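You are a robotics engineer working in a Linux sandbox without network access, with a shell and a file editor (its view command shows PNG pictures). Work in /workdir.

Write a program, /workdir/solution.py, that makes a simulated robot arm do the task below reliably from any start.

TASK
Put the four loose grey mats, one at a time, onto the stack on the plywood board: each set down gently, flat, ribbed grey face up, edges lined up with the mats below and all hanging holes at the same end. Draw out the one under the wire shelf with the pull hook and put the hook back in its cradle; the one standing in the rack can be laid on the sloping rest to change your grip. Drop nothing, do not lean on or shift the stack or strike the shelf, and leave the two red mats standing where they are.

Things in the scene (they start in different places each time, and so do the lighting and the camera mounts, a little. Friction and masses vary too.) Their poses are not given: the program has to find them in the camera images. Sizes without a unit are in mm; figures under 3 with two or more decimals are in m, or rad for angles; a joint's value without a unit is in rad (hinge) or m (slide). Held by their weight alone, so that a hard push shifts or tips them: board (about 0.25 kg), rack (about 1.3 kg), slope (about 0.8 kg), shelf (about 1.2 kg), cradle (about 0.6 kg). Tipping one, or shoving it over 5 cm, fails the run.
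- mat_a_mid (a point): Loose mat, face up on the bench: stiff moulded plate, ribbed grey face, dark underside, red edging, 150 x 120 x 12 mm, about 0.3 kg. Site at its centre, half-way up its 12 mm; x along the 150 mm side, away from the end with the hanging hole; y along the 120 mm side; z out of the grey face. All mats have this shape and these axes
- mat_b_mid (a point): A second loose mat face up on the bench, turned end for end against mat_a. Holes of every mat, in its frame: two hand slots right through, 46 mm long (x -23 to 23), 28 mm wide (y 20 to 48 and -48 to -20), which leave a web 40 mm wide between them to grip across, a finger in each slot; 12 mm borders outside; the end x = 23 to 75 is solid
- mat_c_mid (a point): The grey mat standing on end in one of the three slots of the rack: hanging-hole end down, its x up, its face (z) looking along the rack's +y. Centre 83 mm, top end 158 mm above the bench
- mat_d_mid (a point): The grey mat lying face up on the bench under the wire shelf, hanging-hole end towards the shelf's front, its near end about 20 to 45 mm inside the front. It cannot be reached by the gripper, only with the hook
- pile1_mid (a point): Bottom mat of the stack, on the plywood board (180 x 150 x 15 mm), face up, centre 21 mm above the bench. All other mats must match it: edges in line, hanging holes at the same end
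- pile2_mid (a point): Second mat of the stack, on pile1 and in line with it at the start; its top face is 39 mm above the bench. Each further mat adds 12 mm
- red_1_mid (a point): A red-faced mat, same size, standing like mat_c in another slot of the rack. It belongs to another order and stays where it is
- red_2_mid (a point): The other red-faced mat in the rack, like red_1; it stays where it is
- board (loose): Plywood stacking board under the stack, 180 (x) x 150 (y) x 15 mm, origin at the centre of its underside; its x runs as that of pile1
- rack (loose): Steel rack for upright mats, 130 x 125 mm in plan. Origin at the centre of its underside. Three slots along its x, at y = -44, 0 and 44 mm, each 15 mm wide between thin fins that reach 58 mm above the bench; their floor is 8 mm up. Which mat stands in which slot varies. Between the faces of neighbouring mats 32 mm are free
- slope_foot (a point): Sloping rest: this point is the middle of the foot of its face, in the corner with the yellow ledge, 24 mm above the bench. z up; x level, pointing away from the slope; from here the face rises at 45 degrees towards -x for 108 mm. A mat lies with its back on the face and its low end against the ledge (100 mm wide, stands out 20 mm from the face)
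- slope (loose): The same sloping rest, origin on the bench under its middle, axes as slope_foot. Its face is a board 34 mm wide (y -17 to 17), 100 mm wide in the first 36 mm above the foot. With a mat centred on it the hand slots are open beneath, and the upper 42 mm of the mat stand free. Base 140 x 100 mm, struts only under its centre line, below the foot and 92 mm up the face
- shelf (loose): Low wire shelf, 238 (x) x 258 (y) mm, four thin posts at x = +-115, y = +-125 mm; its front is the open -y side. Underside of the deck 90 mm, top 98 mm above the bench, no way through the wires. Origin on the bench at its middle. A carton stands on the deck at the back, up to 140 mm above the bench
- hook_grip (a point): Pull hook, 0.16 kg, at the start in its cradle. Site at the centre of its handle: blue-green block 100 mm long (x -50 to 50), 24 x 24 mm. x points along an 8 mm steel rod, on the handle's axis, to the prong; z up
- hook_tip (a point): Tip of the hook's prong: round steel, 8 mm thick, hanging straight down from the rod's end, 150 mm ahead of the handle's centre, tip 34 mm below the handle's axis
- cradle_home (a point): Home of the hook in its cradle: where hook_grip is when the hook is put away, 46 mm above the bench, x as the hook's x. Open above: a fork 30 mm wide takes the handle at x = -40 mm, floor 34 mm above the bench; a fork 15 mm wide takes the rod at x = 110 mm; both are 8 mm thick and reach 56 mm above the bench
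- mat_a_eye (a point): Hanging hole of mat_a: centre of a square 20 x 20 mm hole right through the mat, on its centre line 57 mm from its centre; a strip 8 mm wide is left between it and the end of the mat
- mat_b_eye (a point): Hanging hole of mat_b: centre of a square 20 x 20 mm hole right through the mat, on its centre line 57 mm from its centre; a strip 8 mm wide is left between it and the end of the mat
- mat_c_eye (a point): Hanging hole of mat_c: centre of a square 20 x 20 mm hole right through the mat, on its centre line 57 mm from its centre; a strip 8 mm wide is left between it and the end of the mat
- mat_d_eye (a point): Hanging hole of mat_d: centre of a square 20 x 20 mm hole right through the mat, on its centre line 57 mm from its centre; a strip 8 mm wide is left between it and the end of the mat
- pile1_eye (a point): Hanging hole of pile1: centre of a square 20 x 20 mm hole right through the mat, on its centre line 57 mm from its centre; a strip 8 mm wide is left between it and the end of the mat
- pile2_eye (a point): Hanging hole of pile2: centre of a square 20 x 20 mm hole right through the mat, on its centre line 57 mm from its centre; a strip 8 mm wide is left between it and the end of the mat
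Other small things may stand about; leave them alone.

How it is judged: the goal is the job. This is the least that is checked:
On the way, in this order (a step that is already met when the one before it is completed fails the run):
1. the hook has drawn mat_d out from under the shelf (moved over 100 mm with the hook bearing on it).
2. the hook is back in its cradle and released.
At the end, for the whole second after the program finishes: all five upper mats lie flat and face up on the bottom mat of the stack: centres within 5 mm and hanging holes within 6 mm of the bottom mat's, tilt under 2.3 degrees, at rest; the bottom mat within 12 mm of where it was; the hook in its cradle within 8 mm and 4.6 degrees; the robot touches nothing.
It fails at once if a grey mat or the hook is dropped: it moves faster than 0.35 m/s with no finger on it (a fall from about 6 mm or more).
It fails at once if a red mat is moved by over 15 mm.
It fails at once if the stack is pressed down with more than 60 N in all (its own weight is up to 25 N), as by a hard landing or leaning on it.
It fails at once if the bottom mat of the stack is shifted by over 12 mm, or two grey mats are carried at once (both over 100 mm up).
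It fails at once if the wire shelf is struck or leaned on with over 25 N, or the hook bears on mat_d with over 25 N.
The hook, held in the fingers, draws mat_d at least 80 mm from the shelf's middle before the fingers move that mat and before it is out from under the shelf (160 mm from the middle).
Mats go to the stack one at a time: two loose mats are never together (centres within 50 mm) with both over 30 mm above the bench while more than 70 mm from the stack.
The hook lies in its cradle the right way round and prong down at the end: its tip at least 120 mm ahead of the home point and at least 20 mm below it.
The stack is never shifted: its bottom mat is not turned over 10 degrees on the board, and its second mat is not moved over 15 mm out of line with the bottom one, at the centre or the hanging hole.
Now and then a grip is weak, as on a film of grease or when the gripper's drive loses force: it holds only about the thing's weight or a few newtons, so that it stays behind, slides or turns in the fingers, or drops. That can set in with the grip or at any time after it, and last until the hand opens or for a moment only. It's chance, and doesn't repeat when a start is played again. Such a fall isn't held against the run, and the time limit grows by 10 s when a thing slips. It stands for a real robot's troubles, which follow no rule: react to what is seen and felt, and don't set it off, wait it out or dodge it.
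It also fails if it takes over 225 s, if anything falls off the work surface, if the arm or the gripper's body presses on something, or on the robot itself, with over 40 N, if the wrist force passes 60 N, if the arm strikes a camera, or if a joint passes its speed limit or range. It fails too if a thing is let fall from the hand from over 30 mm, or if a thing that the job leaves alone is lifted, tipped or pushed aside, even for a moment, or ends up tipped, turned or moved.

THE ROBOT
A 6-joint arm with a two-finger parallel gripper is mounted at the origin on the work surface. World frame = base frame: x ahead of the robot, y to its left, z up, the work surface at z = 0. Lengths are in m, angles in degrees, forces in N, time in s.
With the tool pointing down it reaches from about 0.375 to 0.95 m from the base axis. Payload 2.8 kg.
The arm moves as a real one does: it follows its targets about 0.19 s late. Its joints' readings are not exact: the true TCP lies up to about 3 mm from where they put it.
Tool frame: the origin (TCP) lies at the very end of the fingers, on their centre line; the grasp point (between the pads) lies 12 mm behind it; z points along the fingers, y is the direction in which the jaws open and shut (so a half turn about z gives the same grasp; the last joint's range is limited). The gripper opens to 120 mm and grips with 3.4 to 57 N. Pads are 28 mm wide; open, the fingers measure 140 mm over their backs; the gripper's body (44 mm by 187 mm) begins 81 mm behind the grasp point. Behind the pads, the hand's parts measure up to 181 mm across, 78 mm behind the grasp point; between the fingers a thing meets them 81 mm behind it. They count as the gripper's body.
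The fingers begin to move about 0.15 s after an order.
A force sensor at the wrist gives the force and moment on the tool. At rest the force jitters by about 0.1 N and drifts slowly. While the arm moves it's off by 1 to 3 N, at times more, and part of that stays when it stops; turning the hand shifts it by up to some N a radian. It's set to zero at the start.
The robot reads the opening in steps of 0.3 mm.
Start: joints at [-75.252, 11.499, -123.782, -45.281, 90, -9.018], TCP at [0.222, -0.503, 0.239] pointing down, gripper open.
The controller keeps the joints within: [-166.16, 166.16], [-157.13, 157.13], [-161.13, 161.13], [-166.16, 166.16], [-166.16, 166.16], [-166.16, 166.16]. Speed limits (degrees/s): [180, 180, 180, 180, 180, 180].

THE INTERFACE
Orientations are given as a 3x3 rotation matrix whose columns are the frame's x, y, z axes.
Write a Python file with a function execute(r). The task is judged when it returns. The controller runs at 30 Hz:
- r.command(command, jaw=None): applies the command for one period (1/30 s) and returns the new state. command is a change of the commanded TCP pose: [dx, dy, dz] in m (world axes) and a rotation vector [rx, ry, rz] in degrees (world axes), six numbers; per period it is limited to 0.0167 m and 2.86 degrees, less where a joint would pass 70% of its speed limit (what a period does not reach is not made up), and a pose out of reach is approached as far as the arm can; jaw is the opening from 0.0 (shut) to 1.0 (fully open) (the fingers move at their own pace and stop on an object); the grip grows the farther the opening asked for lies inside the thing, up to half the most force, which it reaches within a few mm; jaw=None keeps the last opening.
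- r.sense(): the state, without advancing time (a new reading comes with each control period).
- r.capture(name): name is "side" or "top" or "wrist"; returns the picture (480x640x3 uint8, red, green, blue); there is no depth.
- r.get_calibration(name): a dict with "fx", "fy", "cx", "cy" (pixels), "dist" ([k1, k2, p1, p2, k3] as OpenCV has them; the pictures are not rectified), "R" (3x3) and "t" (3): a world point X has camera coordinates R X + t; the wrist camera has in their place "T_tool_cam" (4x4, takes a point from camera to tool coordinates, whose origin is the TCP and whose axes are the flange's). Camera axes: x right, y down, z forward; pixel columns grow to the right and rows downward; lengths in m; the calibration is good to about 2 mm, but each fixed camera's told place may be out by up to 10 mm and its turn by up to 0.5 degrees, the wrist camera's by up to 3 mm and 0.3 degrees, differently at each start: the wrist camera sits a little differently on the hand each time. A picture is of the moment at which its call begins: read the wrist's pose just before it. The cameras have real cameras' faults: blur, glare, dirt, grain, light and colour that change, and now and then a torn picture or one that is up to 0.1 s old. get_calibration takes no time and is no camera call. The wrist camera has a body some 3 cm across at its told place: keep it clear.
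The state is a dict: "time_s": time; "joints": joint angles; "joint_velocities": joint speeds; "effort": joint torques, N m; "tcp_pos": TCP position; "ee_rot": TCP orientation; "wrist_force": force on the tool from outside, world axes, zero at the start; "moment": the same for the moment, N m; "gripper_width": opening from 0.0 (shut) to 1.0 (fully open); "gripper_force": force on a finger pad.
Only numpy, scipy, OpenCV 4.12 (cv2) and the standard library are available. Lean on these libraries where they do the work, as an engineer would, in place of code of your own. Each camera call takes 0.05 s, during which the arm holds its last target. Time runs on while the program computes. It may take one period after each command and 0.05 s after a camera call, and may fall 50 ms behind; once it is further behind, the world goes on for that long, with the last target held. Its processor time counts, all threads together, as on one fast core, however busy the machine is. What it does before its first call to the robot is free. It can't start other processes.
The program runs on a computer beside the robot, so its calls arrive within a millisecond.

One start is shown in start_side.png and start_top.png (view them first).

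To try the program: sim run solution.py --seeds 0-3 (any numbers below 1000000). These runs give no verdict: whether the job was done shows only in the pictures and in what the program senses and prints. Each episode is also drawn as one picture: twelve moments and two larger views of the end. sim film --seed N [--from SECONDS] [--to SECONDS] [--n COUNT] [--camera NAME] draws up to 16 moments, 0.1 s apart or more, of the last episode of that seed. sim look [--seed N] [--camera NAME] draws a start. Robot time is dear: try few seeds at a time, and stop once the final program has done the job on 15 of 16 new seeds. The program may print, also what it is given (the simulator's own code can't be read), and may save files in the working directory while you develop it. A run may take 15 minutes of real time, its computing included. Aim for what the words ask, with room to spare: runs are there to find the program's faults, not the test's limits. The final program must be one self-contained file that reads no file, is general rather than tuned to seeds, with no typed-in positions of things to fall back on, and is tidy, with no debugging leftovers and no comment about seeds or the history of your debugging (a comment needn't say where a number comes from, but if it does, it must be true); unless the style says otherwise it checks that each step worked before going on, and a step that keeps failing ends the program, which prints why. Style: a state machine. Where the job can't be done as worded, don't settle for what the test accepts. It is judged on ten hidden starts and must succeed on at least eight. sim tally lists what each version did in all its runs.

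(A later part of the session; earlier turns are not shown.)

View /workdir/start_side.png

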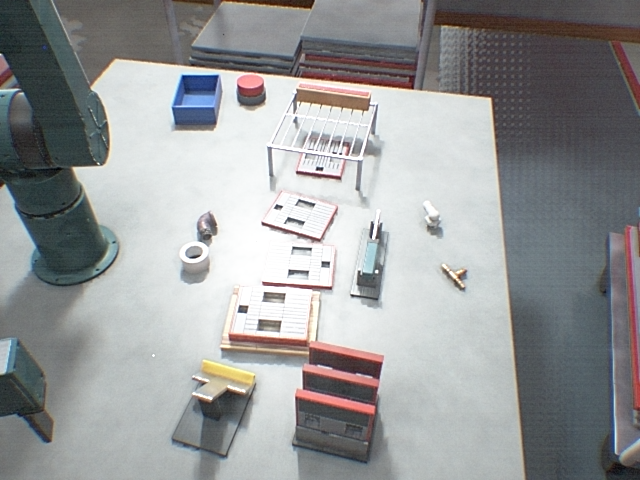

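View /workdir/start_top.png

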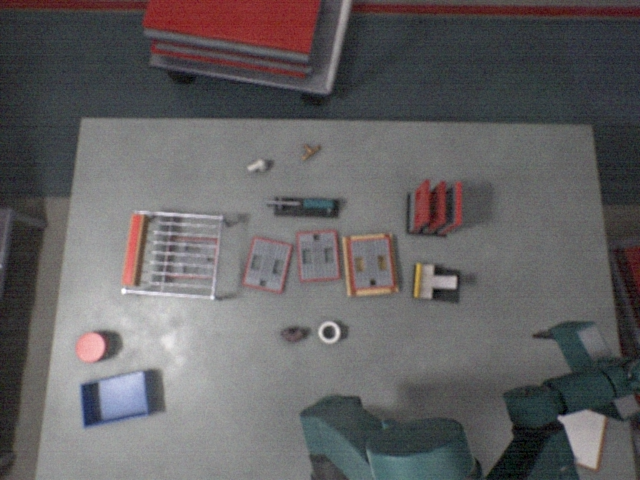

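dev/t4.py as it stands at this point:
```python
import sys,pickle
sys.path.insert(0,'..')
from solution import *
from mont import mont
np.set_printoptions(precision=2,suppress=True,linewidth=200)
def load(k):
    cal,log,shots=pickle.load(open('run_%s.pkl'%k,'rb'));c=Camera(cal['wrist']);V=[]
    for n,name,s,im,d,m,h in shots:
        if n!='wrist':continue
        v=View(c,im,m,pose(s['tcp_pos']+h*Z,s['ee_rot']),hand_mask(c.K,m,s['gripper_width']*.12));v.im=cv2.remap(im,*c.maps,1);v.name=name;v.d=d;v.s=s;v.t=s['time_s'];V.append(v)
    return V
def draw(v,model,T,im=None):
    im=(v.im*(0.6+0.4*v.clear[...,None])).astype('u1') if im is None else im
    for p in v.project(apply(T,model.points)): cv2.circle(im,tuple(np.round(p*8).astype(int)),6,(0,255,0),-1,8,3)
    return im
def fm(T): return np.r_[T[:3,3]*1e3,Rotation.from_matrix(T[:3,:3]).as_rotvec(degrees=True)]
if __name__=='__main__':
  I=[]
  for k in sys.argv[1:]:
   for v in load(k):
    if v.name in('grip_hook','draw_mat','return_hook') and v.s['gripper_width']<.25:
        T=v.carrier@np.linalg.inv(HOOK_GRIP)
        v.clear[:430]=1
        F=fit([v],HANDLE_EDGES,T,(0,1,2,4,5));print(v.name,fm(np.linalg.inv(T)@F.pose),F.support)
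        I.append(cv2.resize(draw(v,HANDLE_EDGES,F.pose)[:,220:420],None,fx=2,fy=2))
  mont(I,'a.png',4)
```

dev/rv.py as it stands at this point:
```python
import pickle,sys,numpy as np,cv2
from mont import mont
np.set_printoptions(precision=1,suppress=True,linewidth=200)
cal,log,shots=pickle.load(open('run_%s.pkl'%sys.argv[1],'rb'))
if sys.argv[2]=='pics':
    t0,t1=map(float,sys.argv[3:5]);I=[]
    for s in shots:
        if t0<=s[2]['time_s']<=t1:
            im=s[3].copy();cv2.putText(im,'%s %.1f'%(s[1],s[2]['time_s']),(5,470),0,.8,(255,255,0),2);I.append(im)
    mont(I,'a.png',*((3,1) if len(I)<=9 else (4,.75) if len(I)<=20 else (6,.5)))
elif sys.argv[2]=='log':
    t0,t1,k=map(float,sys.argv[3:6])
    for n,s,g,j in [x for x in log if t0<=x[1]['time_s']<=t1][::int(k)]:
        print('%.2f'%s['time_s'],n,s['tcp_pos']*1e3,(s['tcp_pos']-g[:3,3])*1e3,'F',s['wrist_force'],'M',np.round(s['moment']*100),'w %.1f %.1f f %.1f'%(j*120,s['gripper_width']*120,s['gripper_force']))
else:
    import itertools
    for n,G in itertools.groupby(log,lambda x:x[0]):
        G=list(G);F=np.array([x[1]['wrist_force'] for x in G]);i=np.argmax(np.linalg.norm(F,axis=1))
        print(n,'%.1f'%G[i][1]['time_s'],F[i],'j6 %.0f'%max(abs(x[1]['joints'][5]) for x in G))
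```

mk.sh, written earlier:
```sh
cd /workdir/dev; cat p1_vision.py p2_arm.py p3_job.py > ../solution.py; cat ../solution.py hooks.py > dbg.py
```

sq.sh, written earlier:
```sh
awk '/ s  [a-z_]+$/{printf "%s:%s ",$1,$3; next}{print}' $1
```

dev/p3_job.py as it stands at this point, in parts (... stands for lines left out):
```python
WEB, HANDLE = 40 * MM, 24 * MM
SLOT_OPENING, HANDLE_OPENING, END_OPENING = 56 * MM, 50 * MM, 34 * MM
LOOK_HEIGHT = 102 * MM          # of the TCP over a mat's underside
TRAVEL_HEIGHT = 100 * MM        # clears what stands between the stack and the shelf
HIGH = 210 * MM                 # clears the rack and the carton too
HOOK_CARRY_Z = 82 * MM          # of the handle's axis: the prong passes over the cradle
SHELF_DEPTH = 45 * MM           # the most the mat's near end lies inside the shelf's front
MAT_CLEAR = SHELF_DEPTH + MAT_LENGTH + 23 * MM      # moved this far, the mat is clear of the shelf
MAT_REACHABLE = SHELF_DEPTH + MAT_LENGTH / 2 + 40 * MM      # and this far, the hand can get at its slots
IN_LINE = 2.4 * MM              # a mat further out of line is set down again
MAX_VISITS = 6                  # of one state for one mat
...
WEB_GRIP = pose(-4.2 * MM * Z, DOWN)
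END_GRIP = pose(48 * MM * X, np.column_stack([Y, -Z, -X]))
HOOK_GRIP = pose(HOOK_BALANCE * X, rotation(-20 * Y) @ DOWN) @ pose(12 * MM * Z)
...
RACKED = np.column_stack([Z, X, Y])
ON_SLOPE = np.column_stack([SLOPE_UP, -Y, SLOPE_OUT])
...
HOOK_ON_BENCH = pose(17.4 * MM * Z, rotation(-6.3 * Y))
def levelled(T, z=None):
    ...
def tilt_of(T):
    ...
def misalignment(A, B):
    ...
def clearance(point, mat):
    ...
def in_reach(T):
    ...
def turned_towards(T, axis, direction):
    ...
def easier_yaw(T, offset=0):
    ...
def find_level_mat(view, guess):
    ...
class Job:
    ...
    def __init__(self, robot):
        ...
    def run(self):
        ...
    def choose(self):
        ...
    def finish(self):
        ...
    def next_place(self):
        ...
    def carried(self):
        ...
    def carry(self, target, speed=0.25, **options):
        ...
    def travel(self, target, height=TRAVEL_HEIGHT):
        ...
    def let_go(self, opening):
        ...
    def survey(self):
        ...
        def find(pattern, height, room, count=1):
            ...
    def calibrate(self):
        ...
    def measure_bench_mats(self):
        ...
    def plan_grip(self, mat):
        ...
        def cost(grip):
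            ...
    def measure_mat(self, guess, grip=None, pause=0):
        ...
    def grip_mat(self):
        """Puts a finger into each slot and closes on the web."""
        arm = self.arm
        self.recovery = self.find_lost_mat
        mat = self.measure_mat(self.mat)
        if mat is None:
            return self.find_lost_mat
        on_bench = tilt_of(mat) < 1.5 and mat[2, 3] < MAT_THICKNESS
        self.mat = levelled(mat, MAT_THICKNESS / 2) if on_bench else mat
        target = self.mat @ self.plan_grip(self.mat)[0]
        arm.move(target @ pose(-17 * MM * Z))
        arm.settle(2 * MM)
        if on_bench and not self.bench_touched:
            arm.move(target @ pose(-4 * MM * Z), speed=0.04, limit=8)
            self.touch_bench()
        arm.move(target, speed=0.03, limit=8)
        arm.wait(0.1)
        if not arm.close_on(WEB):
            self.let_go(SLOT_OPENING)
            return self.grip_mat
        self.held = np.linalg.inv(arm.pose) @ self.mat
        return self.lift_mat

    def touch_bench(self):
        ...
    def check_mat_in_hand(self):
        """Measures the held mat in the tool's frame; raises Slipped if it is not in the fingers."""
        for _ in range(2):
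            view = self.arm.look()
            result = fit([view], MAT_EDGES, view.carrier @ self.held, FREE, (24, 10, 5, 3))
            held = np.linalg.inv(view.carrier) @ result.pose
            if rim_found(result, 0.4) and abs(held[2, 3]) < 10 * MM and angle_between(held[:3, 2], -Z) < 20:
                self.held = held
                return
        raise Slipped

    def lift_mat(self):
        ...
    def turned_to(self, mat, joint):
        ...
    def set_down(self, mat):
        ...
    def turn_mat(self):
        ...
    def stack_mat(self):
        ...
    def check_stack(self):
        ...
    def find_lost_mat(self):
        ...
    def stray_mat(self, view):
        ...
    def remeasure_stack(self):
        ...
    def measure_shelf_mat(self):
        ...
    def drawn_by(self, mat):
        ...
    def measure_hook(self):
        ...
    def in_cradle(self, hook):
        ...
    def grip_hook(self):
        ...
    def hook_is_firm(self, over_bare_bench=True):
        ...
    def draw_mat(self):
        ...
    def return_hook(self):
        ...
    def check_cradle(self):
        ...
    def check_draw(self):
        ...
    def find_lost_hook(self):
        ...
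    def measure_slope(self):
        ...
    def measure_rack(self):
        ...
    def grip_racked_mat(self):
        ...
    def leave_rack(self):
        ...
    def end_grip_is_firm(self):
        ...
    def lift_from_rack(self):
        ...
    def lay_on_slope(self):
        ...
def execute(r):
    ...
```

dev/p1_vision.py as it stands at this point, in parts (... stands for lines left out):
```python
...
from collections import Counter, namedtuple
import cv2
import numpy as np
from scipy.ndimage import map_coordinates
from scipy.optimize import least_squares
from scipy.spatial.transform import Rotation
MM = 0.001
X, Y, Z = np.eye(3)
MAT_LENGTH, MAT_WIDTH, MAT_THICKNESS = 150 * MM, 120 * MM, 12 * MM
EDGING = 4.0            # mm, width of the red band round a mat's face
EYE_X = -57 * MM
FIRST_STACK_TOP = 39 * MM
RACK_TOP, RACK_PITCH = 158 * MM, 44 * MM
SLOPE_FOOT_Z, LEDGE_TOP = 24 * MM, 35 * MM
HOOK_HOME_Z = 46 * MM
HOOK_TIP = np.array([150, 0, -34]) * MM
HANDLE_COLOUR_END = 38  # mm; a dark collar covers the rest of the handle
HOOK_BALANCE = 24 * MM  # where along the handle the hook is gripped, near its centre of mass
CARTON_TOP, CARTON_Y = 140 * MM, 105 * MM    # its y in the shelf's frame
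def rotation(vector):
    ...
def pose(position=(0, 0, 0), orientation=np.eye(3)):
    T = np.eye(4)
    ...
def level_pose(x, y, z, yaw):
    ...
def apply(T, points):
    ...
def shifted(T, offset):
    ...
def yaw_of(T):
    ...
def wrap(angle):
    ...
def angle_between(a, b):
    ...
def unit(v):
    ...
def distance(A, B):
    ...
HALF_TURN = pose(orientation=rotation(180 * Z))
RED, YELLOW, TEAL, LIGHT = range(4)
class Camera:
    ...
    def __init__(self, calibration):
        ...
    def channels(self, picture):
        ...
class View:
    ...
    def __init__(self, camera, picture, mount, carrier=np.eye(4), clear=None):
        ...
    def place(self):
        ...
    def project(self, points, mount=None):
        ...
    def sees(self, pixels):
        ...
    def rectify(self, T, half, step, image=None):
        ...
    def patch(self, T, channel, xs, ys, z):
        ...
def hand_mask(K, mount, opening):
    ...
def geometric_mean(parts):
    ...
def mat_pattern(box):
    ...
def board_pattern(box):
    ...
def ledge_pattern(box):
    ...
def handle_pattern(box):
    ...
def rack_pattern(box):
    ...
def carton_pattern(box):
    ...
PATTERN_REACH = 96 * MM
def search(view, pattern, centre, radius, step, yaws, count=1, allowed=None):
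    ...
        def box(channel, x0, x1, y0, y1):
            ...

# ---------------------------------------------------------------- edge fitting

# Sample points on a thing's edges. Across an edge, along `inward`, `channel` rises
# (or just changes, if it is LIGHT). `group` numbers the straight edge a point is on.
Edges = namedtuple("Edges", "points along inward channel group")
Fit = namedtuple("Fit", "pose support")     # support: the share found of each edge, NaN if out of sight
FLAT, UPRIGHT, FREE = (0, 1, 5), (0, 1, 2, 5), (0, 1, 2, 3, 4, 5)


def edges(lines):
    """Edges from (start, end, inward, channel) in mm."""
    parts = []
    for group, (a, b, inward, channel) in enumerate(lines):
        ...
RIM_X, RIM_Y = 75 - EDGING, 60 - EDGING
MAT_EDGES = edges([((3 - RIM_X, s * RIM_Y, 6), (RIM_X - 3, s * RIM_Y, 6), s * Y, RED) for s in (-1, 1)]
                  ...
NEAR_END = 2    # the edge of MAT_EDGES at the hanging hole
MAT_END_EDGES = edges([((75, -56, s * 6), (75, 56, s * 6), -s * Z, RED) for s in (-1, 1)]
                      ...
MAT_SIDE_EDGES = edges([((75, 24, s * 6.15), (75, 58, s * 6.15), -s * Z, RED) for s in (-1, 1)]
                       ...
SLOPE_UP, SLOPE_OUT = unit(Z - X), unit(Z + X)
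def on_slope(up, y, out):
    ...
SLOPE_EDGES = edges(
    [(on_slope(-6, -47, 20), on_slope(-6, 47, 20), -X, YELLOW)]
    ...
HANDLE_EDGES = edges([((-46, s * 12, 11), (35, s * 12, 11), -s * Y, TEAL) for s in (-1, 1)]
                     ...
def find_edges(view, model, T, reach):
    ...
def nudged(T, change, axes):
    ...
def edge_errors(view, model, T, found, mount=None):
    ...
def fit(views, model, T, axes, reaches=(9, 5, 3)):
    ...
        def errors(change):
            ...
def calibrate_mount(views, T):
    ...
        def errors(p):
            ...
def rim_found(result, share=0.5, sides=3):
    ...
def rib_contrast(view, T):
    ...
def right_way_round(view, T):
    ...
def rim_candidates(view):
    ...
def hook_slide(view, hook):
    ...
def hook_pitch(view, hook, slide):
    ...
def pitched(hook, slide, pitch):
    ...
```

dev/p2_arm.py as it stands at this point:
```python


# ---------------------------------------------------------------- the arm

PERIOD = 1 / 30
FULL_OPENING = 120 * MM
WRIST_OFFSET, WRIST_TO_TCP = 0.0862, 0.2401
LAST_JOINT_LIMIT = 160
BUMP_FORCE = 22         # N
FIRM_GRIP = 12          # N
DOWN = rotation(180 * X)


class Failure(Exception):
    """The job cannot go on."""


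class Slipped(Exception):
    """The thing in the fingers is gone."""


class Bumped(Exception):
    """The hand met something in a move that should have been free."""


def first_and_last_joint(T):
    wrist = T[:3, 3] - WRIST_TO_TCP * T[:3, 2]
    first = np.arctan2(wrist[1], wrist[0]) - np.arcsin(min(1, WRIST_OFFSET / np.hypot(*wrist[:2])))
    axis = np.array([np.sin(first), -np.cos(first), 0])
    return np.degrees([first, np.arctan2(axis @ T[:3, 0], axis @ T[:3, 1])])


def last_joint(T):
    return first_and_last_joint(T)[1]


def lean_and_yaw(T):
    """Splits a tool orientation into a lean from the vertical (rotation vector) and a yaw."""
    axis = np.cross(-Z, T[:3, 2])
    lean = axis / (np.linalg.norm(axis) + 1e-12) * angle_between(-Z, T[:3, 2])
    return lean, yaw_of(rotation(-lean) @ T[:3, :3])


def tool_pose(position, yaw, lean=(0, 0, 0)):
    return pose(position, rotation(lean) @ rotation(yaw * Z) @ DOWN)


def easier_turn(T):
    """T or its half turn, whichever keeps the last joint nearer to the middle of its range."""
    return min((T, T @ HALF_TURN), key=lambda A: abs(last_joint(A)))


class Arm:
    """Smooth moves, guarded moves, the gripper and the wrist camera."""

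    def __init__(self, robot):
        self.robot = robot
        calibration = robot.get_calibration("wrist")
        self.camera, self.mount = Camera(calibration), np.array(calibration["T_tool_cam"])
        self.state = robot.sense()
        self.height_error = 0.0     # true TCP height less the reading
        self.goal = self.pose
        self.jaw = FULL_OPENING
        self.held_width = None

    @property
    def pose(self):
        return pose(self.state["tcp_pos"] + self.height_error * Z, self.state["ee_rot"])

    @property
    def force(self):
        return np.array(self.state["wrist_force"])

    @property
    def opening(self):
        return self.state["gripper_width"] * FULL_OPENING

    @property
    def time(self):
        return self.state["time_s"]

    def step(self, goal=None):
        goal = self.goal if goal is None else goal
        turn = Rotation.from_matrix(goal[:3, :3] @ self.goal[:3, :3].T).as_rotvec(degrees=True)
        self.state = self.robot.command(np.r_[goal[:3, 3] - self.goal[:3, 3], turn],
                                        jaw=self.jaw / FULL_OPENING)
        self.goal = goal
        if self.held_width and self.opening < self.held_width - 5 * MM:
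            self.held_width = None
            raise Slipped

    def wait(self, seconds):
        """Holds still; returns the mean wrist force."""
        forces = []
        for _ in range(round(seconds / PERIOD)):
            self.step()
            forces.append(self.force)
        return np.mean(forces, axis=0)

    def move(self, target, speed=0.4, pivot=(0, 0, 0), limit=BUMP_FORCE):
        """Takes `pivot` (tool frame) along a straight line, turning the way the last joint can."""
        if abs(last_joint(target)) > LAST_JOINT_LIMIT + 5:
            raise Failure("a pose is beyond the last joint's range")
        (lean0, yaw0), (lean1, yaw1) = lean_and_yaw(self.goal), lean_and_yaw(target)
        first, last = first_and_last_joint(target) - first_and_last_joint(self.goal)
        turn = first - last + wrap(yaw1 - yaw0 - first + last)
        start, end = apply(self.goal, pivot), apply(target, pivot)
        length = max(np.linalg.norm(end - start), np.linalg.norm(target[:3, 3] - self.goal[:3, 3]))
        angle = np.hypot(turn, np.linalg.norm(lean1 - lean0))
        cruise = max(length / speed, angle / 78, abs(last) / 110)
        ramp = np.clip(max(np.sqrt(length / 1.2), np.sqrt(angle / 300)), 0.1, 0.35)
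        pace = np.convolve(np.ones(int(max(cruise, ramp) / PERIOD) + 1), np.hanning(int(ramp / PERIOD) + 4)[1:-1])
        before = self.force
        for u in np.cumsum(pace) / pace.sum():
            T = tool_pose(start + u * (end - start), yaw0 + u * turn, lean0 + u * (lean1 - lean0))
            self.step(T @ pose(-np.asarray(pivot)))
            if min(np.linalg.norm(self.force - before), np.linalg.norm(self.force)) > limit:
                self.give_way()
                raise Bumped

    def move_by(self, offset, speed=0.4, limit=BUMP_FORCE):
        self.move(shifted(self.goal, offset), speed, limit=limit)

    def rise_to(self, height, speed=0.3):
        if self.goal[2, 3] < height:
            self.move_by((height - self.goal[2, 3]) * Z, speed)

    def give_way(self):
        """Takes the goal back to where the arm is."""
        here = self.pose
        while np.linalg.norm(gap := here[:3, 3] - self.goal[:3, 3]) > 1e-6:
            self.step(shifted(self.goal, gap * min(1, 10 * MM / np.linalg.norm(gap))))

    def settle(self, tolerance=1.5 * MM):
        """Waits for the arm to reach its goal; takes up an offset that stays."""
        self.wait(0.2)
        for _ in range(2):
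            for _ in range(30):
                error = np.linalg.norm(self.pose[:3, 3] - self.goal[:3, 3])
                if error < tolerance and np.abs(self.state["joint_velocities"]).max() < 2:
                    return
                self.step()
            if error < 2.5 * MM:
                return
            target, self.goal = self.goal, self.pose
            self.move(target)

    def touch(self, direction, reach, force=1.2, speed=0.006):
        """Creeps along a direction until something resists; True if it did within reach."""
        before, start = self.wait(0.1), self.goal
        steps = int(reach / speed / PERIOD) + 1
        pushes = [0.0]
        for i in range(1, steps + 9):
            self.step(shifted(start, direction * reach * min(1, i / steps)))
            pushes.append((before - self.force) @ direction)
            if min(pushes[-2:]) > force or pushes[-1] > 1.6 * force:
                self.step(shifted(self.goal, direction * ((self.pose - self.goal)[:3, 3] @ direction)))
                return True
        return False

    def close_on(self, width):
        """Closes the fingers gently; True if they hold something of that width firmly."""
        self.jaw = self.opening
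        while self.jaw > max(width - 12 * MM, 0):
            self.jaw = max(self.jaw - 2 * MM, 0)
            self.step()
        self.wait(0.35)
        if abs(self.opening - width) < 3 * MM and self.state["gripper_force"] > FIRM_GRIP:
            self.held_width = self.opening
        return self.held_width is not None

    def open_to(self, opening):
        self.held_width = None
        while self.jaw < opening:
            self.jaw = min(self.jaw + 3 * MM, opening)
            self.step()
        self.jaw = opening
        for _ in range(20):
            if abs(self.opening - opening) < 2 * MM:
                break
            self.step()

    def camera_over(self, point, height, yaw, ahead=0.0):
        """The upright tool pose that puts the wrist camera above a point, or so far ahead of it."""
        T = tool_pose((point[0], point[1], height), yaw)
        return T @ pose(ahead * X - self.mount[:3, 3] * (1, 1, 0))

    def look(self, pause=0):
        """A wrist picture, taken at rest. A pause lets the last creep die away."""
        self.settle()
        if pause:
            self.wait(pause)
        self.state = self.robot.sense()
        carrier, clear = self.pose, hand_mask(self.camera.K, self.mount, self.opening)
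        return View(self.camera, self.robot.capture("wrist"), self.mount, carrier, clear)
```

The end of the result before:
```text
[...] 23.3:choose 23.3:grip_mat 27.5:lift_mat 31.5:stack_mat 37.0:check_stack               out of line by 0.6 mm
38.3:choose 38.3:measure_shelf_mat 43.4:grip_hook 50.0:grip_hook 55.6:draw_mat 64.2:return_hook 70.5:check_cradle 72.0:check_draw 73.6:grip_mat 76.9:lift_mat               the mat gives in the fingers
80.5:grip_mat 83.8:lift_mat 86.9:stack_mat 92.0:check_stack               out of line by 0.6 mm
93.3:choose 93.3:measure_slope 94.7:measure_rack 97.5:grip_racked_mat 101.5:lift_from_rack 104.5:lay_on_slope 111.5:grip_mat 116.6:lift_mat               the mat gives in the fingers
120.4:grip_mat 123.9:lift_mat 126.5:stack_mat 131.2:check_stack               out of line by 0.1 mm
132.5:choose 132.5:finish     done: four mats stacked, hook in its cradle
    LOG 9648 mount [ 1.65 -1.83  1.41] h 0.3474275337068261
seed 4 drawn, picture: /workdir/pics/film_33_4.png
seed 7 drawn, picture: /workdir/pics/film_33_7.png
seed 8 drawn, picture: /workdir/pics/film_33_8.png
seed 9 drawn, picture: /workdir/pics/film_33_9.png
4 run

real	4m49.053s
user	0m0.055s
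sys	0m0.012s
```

```bash
cd /workdir/dev; cat > t7.py <<'E'
from t4 import *
I=[]
for k in sys.argv[1:]:
   for v in load(k):
    if v.name in('lift_mat','stack_mat','turn_mat'):
        T=v.carrier@v.d['held']
        F=fit([v],MAT_EDGES,T,FREE,(24,10,5,3));F2=fit([v],MAT_EDGES,T,FREE,(6,3));print(k,v.name,'%.1f'%v.t,fm(np.linalg.inv(T)@F.pose),F.support,fm(np.linalg.inv(T)@F2.pose),F2.support,v.s['gripper_force'])
        if v.name=='lift_mat':I.append(draw(v,MAT_EDGES,F.pose))
mont(I[:2]+I[-7:],'a.png',3)
E
python3 t7.py 3722 9648; python3 rv.py 2149 log 26 28 3;python3 rv.py 9648 log 47 50 4
```

View /workdir/dev/a.png

```text
3722 lift_mat 17.6 [ 0.64  1.45  0.67 -6.9  -0.04 -0.35] [ 1.  1.  1. nan] [ 0.64  1.45  0.67 -6.89 -0.05 -0.35] [ 1.  1.  1. nan] 28.494821190834045
3722 lift_mat 24.8 [ 0.34  1.03  0.33 -6.12  0.1  -0.25] [1.   1.   0.92  nan] [ 0.35  1.32  0.89 -7.46 -0.11 -0.32] [1.   1.   0.92  nan] 28.496860563755035
3722 lift_mat 32.0 [ -0.46   9.49  28.67 -32.83  -5.35   0.05] [1.   0.33 0.92  nan] [ 0.37  1.42  1.19 -8.11 -0.28 -0.32] [1.   1.   0.92  nan] 28.496153354644775
3722 lift_mat 32.2 [ 0.34  0.91  0.22 -5.75  0.13 -0.22] [1.   1.   0.92  nan] [ 0.35  1.31  0.91 -7.59 -0.08 -0.3 ] [1.   1.   0.92  nan] 28.495825231075287
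3722 lift_mat 49.1 [ 0.42  1.17  0.58 -6.66 -0.02 -0.33] [ 1.  1.  1. nan] [ 0.42  1.16  0.59 -6.64 -0.04 -0.33] [ 1.  1.  1. nan] 28.49635273218155
3722 lift_mat 56.4 [ 0.41  1.27  0.64 -7.06  0.   -0.27] [ 1.  1.  1. nan] [ 0.41  1.27  0.64 -7.06 -0.   -0.27] [ 1.  1.  1. nan] 28.494327664375305
9648 lift_mat 17.7 [-0.45 -0.51  0.01  1.34 -0.22 -0.03] [ 1.  1. nan  1.] [-0.45 -0.5   0.    1.27 -0.22 -0.02] [ 1.  1. nan  1.] 28.49670946598053
9648 stack_mat 19.6 [ 0.01  0.15 -0.03 -0.55 -0.06  0.02] [ 1.  1. nan  1.] [ 0.01  0.16 -0.03 -0.57 -0.05  0.02] [ 1.  1. nan  1.] 28.497080504894257
9648 lift_mat 28.1 [ 0.73  0.25  0.01 -1.25  0.17 -0.03] [ 1.  1.  1. nan] [ 0.73  0.25  0.01 -1.23  0.16 -0.03] [ 1.  1.  1. nan] 28.498121201992035
9648 stack_mat 33.4 [-0.05 -0.3   0.09  1.25 -0.01  0.03] [ 1.  1.  1. nan] [-0.05 -0.3   0.09  1.25 -0.    0.03] [ 1.  1.  1. nan] 28.49815607070923
9648 lift_mat 77.6 [ 0.02 -0.05 -2.56  0.27 -0.11  0.02] [ 1.  1. nan  1.] [ 0.02 -0.05 -2.56  0.28 -0.1   0.01] [ 1.  1. nan  1.] 28.497540950775146
9648 lift_mat 84.4 [ 0.    0.01 -0.22  0.22 -0.07  0.05] [ 1.  1. nan  1.] [ 0.    0.02 -0.23  0.17 -0.08  0.05] [ 1.  1. nan  1.] 28.49757492542267
9648 stack_mat 88.6 [-0.08 -0.3   0.09  1.06 -0.   -0.03] [ 1.  1. nan  1.] [-0.08 -0.3   0.1   1.06 -0.   -0.03] [ 1.  1. nan  1.] 28.497154712677002
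9648 lift_mat 117.2 [ 0.16  0.82  0.63 -3.15  0.07  0.02] [ 1.  1. nan  1.] [ 0.16  0.81  0.61 -3.13  0.06  0.02] [ 1.  1. nan  1.] 28.498048782348633
9648 lift_mat 124.5 [-0.45  0.64  0.69 -2.97  0.32  0.05] [ 1.  1. nan  1.] [-0.45  0.59  0.66 -2.78  0.32  0.05] [ 1.  1. nan  1.] 28.49583774805069
9648 stack_mat 128.6 [ 0.04 -0.74 -0.2   3.08 -0.09 -0.06] [ 1.  1. nan  1.] [ 0.04 -0.72 -0.2   3.01 -0.09 -0.06] [ 1.  1. nan  1.] 28.49514663219452
26.02 grip_mat [472.8 211.2  14.8] [ 0.3 -0.   3.6] F [ 0.1  0.2 -0. ] M [-1. -1.  0.] w 56.0 56.1 f 0.0
26.12 grip_mat [472.6 211.2  11.9] [ 0.1 -0.1  3.5] F [-0.2 -0.7  0.3] M [-1.  0.  0.] w 56.0 56.1 f 0.0
26.23 grip_mat [472.6 211.2   9.1] [ 0.  -0.   3.5] F [-0.5 -0.5  0.2] M [-0.  1.  0.] w 56.0 56.1 f 0.0
26.32 grip_mat [472.6 211.2   6.3] [ 0.  -0.   3.4] F [-0.8  0.3  1. ] M [-0. -0.  1.] w 56.0 56.1 f 0.0
26.43 grip_mat [472.5 211.1   3.6] [-0.  -0.1  1.8] F [-0.6  0.   0.8] M [-0. -0. -0.] w 56.0 56.1 f 0.0
26.52 grip_mat [472.4 211.1   2. ] [-0.2 -0.1  0.2] F [ 0.1 -0.3  0.3] M [-0.  0. -0.] w 54.1 56.1 f 0.0
26.62 grip_mat [472.6 211.1   1.7] [ 0.  -0.1 -0.1] F [-0.1 -0.1  0.9] M [-0.  0.  1.] w 48.1 56.1 f 0.0
26.73 grip_mat [472.6 211.2   1.6] [ 0.1 -0.  -0.2] F [-0.1 -0.1  0.6] M [-1. -1. -0.] w 42.1 52.7 f 0.0
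26.82 grip_mat [472.7 211.2   1.6] [ 0.1 -0.  -0.2] F [-0.2  0.1  0.5] M [-1. -1. -0.] w 36.1 46.9 f 0.0
26.93 grip_mat [472.6 211.2   1.5] [ 0.1 -0.1 -0.3] F [ 0.  -0.1  0.5] M [-0.  1. -0.] w 30.1 40.9 f 0.0
27.02 grip_mat [472.6 211.2   1.5] [ 0.1 -0.  -0.3] F [-0.2 -0.2  1. ] M [2. 3. 2.] w 26.1 39.7 f 28.5
27.12 grip_mat [472.6 211.2   1.5] [ 0.1 -0.  -0.3] F [-0.4 -0.2  1.2] M [2. 5. 0.] w 26.1 39.7 f 28.5
27.23 grip_mat [472.6 211.2   1.5] [ 0.1  0.  -0.3] F [-0.3 -0.1  1. ] M [ 2.  4. -4.] w 26.1 40.0 f 12.0
27.32 grip_mat [472.6 211.2   1.5] [ 0.1 -0.  -0.3] F [-0.3 -0.   1.3] M [ 1.  5. -4.] w 26.1 40.0 f 11.8
27.43 grip_mat [472.6 211.2   1.5] [ 0.1  0.  -0.3] F [-0.5 -0.2  1.4] M [ 1.  6. -3.] w 26.1 40.0 f 11.8
27.52 grip_mat [472.6 211.2   1.5] [ 0.1 -0.  -0.3] F [-0.2 -0.1  1.5] M [ 1.  6. -3.] w 26.1 40.0 f 11.8
27.62 grip_mat [472.6 211.2   1.5] [ 0.1  0.  -0.3] F [-0.5 -0.2  1.7] M [ 0.  7. -3.] w 26.1 40.0 f 11.8
27.73 grip_mat [472.6 211.2   1.5] [ 0.1  0.  -0.3] F [-0.6 -0.1  1.4] M [ 1.  6. -4.] w 35.1 40.0 f 11.8
27.82 grip_mat [472.7 211.2   1.5] [ 0.1  0.  -0.3] F [-0.4 -0.1  1.6] M [ 1.  5. -3.] w 44.1 39.7 f 28.5
27.93 grip_mat [472.7 211.2   1.5] [ 0.1 -0.  -0.3] F [-0.  -0.2  0.6] M [ 1. -1.  1.] w 53.1 40.3 f 0.0
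47.02 grip_hook [674.1  53.1  49. ] [-1.9  0.3  7.6] F [-1.3 -0.7 -0.5] M [-29.  -3.  -1.] w 50.0 50.1 f 0.0
47.16 grip_hook [672.8  53.3  39.5] [-3.2  0.6  4.3] F [-0.7  0.   0.1] M [-31.   0.  -0.] w 50.0 50.1 f 0.0
47.29 grip_hook [674.2  53.1  34.9] [-1.9  0.3  0.2] F [-0.7 -0.4  0.9] M [-31.  -2.  -1.] w 50.0 50.1 f 0.0
47.42 grip_hook [675.4  52.9  34.5] [-0.6  0.1 -0.2] F [-0.5 -0.2  0.5] M [-29.  -3.  -2.] w 48.1 50.1 f 0.0
47.56 grip_hook [675.9  52.8  34.6] [-0.2  0.  -0.1] F [-0.5 -0.3  0.7] M [-29.  -1.  -1.] w 40.1 49.5 f 0.0
47.69 grip_hook [676.   52.8  34.5] [-0.1 -0.  -0.2] F [-0.5 -0.1  0.6] M [-29.  -2.  -1.] w 32.1 42.9 f 0.0
47.83 grip_hook [676.   52.8  34.5] [-0.   0.  -0.3] F [-0.6 -0.   0.5] M [-29.  -2.  -0.] w 24.1 34.8 f 0.0
47.96 grip_hook [676.1  52.8  34.4] [ 0.  -0.  -0.3] F [-0.6 -0.1  0.6] M [-29.  -2.  -1.] w 16.1 26.8 f 0.0
48.09 grip_hook [676.   52.8  34.4] [-0.  -0.  -0.3] F [-0.7  0.1  0.9] M [-29.  -0.   0.] w 10.1 23.9 f 28.5
48.23 grip_hook [676.   52.8  34.4] [-0.   0.  -0.3] F [-0.5 -0.1  0.8] M [-28.  -0.  -2.] w 10.1 23.9 f 6.9
48.36 grip_hook [676.1  52.8  34.4] [ 0.   0.  -0.3] F [-0.6 -0.2  0.8] M [-27.   0.  -2.] w 10.1 23.9 f 3.7
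48.49 grip_hook [676.   52.8  34.4] [ 0.   0.  -0.3] F [-0.7 -0.1  0.9] M [-27.   2.  -2.] w 10.1 23.9 f 3.6
48.62 grip_hook [676.1  52.8  34.4] [ 0.   0.  -0.3] F [-0.9 -0.3  0.9] M [-27.   1.  -1.] w 10.1 23.9 f 3.6
48.76 grip_hook [676.1  52.8  34.4] [ 0.   0.  -0.3] F [-0.7 -0.2  0.9] M [-27.   1.  -2.] w 16.1 23.9 f 3.6
48.89 grip_hook [676.1  52.8  34.4] [ 0.   0.  -0.3] F [-0.6 -0.2  0.9] M [-27.   0.  -0.] w 28.1 23.9 f 28.5
49.02 grip_hook [676.   52.8  34.4] [-0.   0.  -0.4] F [-0.3 -0.2  0.6] M [-29.  -3.  -1.] w 40.1 25.3 f 0.0
49.16 grip_hook [676.   52.8  34.4] [-0.   0.  -0.4] F [-0.5 -0.2  0.5] M [-30.  -2.  -1.] w 50.0 35.7 f 0.0
49.29 grip_hook [676.   52.8  34.4] [-0.  -0.  -0.4] F [-0.4 -0.1  0.5] M [-29.  -3.  -1.] w 50.0 47.2 f 0.0
49.42 grip_hook [676.   52.8  34.4] [-0.   0.2 -0.8] F [-0.8 -0.1  0.6] M [-30.  -2.  -1.] w 50.0 49.8 f 0.0
49.56 grip_hook [676.   52.7  34.4] [-0.1  2.5 -7.4] F [-0.6  0.   0.6] M [-26.  -1.  -1.] w 50.0 50.1 f 0.0
49.69 grip_hook [676.   50.1  38.4] [ -0.3   3.3 -12.8] F [-1.  -0.5 -0.1] M [-31.  -2.  -1.] w 50.0 50.1 f 0.0
49.83 grip_hook [677.9  46.7  50. ] [  1.5   3.3 -10.5] F [ 0.3 -0.7  0.2] M [-29.  -2.  -1.] w 50.0 50.1 f 0.0
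49.96 grip_hook [679.   43.3  60.7] [ 2.4  2.3 -6.4] F [ 0.1 -0.4  0.3] M [-29.  -1.  -2.] w 50.0 50.1 f 0.0
```

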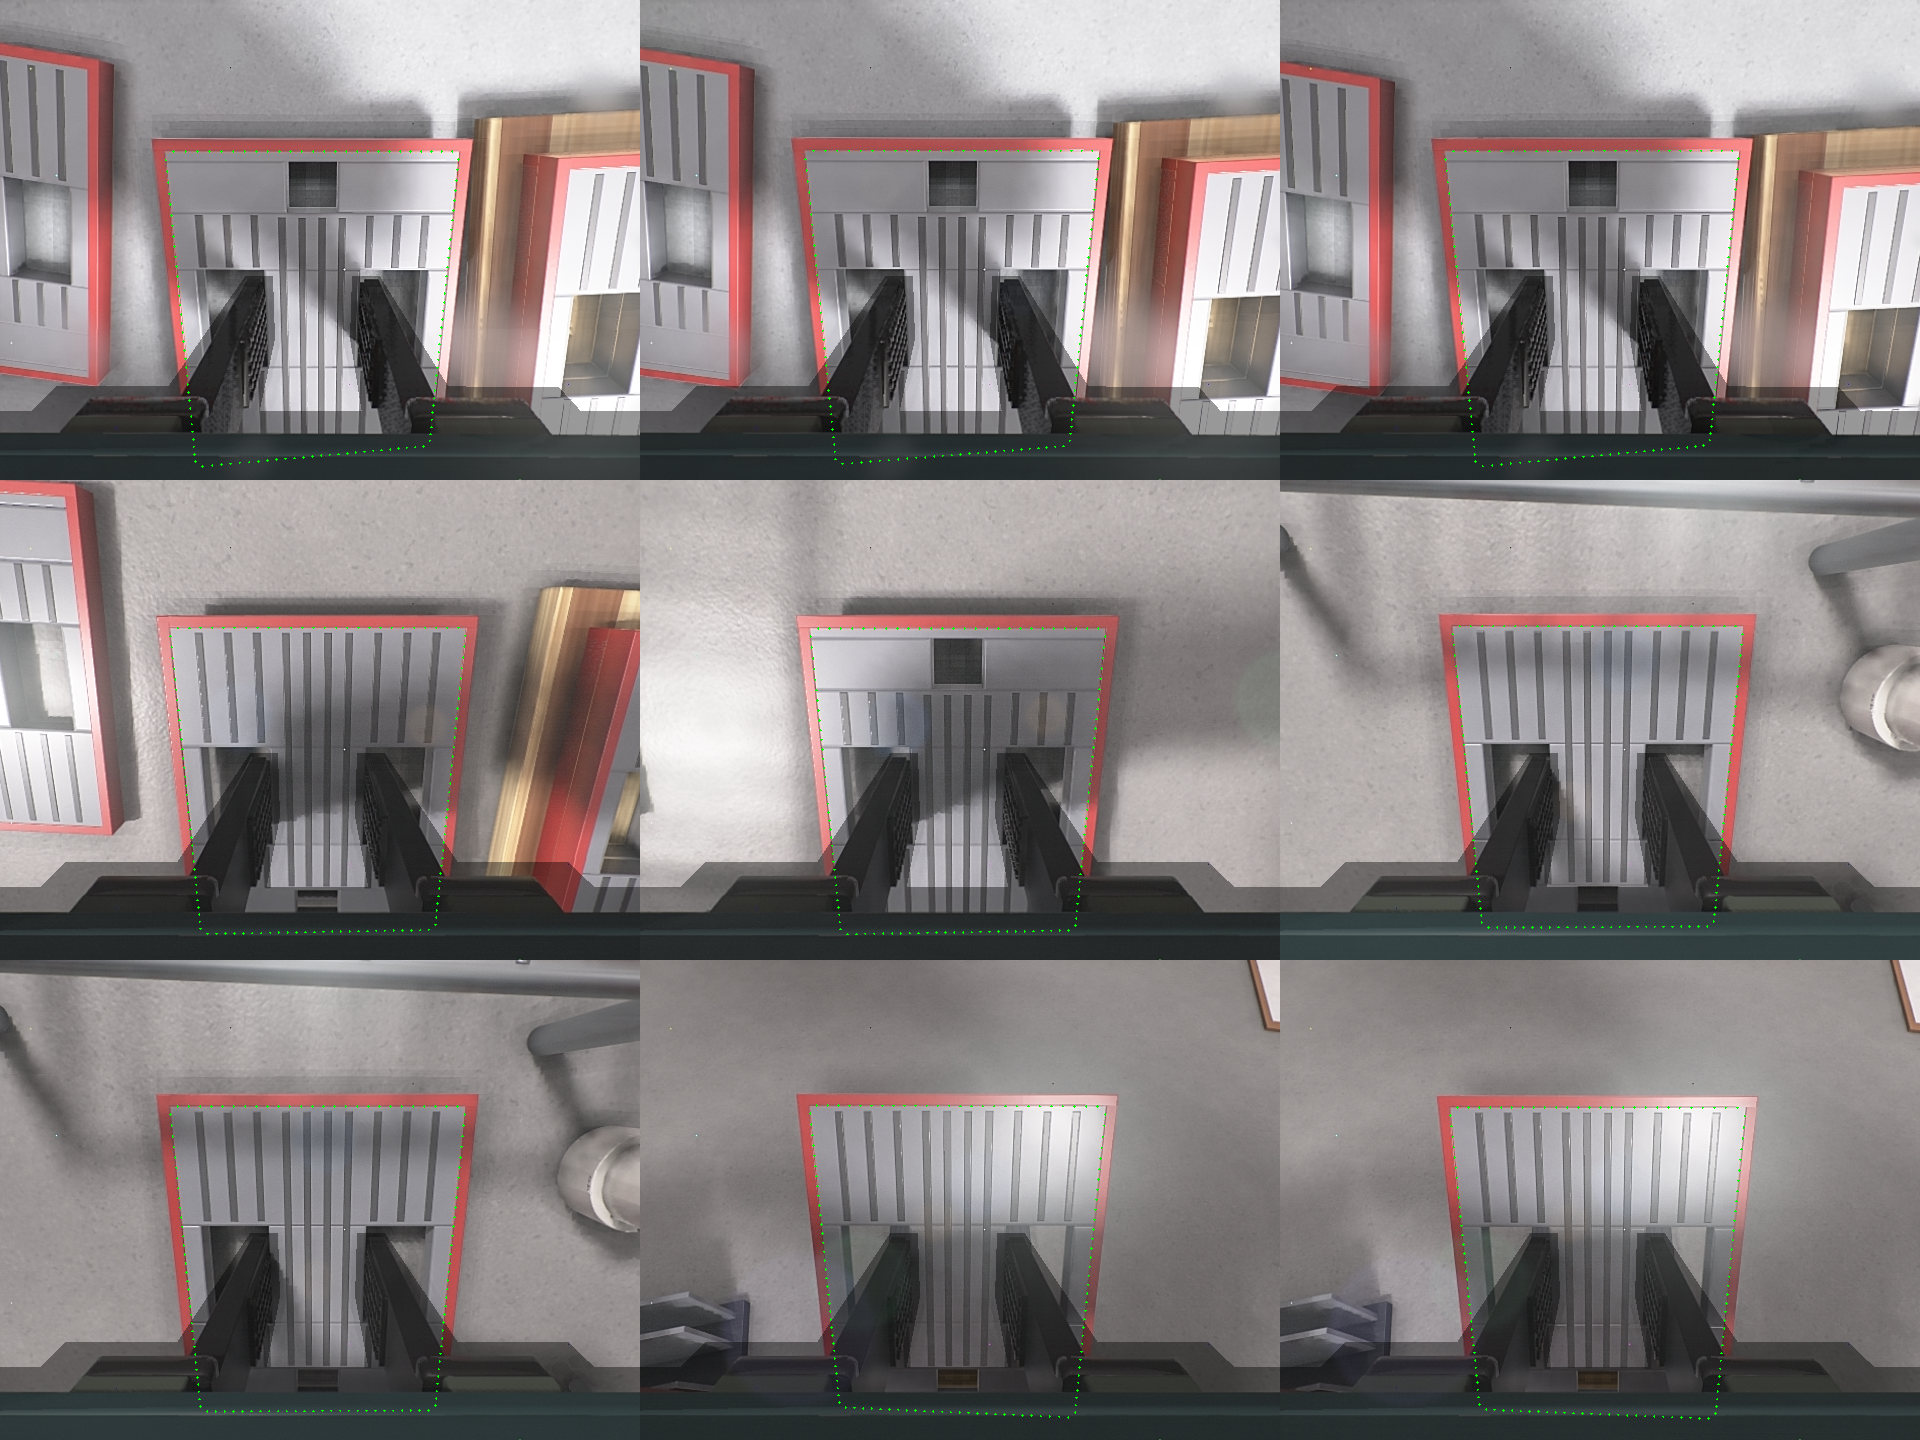

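```bash
cd /workdir/dev; python3 - <<'E'
s=open('p3_job.py').read()
s=s.replace('''view.carrier @ self.held, FREE, (24, 10, 5, 3))''','''view.carrier @ self.held, BETWEEN_PADS, (24, 10, 5, 3))''')
s=s.replace('''        target = self.mat @ self.plan_grip(self.mat)[0]
''','''        grip = self.plan_grip(self.mat)[0]
        target = self.mat @ grip
''').replace("self.held = np.linalg.inv(arm.pose) @ self.mat","self.held = np.linalg.inv(grip)")
open('p3_job.py','w').write(s)
s=open('p1_vision.py').read()
s=s.replace("FLAT, UPRIGHT, FREE = (0, 1, 5), (0, 1, 2, 5), (0, 1, 2, 3, 4, 5)","# The axes (see nudged) along which a fit may move a thing.\nFLAT, UPRIGHT, BETWEEN_PADS, FREE = (0, 1, 5), (0, 1, 2, 5), (0, 1, 2, 4, 5), (0, 1, 2, 3, 4, 5)")
open('p1_vision.py','w').write(s)
s=open('p2_arm.py').read()
s=s.replace("FIRM_GRIP = 12","FIRM_GRIP = 20")
open('p2_arm.py','w').write(s)
E
sh mk.sh; cat > inj.sh <<'E'
# usage: inj.sh name seed "[(state,nth,dt),...]"
cd /workdir; cp dev/dbg.py dev/inj_$1.py; cat >> dev/inj_$1.py <<F
PLAN=$3
_seen={};_st={'last':None,'until':-1}
def inject(job,cur,jaw):
    t=job.arm.time;k=(cur['n'],cur.get('t'))
    if k!=_st['last']: _st['last']=k;_seen[cur['n']]=_seen.get(cur['n'],0)+1
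    for p in list(PLAN):
        if p[0]==cur['n'] and _seen[p[0]]==p[1] and t-cur['t']>=p[2]:
            PLAN.remove(p);_st['until']=t+0.3;_st['w']=job.arm.opening/.12+0.012;print('INJECT',p,job.arm.pose[:3,3]*1e3)
    return _st['w'] if t<_st['until'] else jaw
F
sim run dev/inj_$1.py --seeds $2 > dev/out_$1.txt 2>&1; sh dev/sq.sh dev/out_$1.txt
E
sh inj.sh A 8 "[('stack_mat',1,0.2),('draw_mat',1,0.5),('lay_on_slope',1,1.3)]"
```

```text
seed 8: stopped at 187.26 s: the program stopped with an error, or used up its computing time (187.26 s, 2.24 s of it while the program computed)
  peaks (forces smoothed over 0.04 s; joint_speed as a share of its limit): {'wrist_N': 8.38, 'joint_speed': 0.56}
  printed:
    Traceback (most recent call last):
      File "/workdir/dev/inj_A.py", line 1407, in execute
        pickle.dump((cal,log,shots),open('/workdir/dev/run_%s.pkl'%key,'wb'))
        ~~~~~~~~~~~^^^^^^^^^^^^^^^^^^^^^^^^^^^^^^^^^^^^^^^^^^^^^^^^^^^^^^^^^^
    OSError: [Errno 27] File too large
0.0:survey 0.0:calibrate 9.1:measure_bench_mats 11.2:choose 11.2:grip_mat 17.1:lift_mat 21.3:stack_mat     INJECT ('stack_mat', 1, 0.2) [472.56 127.11  53.51]
              slipped
22.1:find_lost_mat 27.3:remeasure_stack 29.1:grip_mat 33.0:lift_mat 34.5:stack_mat 38.4:check_stack               out of line by 1.3 mm
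39.7:choose 39.7:grip_mat 43.9:lift_mat 45.1:stack_mat 49.8:check_stack               out of line by 0.8 mm
51.1:choose 51.1:measure_shelf_mat 54.2:grip_hook               the hook has moved in the fingers
60.4:return_hook               the hook has moved in the fingers
66.0:check_cradle 67.4:measure_shelf_mat 70.5:grip_hook 76.5:draw_mat     INJECT ('draw_mat', 1, 0.5) [637.97  90.1   69.57]
              slipped
77.6:find_lost_hook 80.5:grip_hook 84.7:return_hook               the hook has moved in the fingers
91.7:check_cradle 93.3:measure_shelf_mat 96.4:grip_hook               the hook has moved in the fingers
102.7:return_hook               the hook has moved in the fingers
107.8:check_cradle 109.1:measure_shelf_mat 112.1:grip_hook 118.2:draw_mat 126.7:return_hook 133.0:check_cradle 134.5:check_draw 136.1:grip_mat 139.2:lift_mat 142.4:stack_mat 146.6:check_stack               out of line by 0.4 mm
147.8:choose 147.8:measure_slope 149.3:measure_rack 152.0:grip_racked_mat 156.1:lift_from_rack 159.0:lay_on_slope     INJECT ('lay_on_slope', 1, 1.3) [ 426.11 -307.56  228.54]
              slipped
160.8:find_lost_mat 169.0:measure_rack 172.1:grip_racked_mat 173.2:measure_rack 175.5:grip_racked_mat 176.7:measure_rack 179.0:grip_racked_mat 180.1:measure_rack 182.5:grip_racked_mat 183.7:measure_rack 186.1:grip_racked_mat 187.2:measure_rack     stopped: step 'measure_rack' keeps failing
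    LOG 3722 mount [2.62 0.47 1.45] h 0.37265752568753535
seed 8 drawn, picture: /workdir/pics/film_34_8.png
1 run
```

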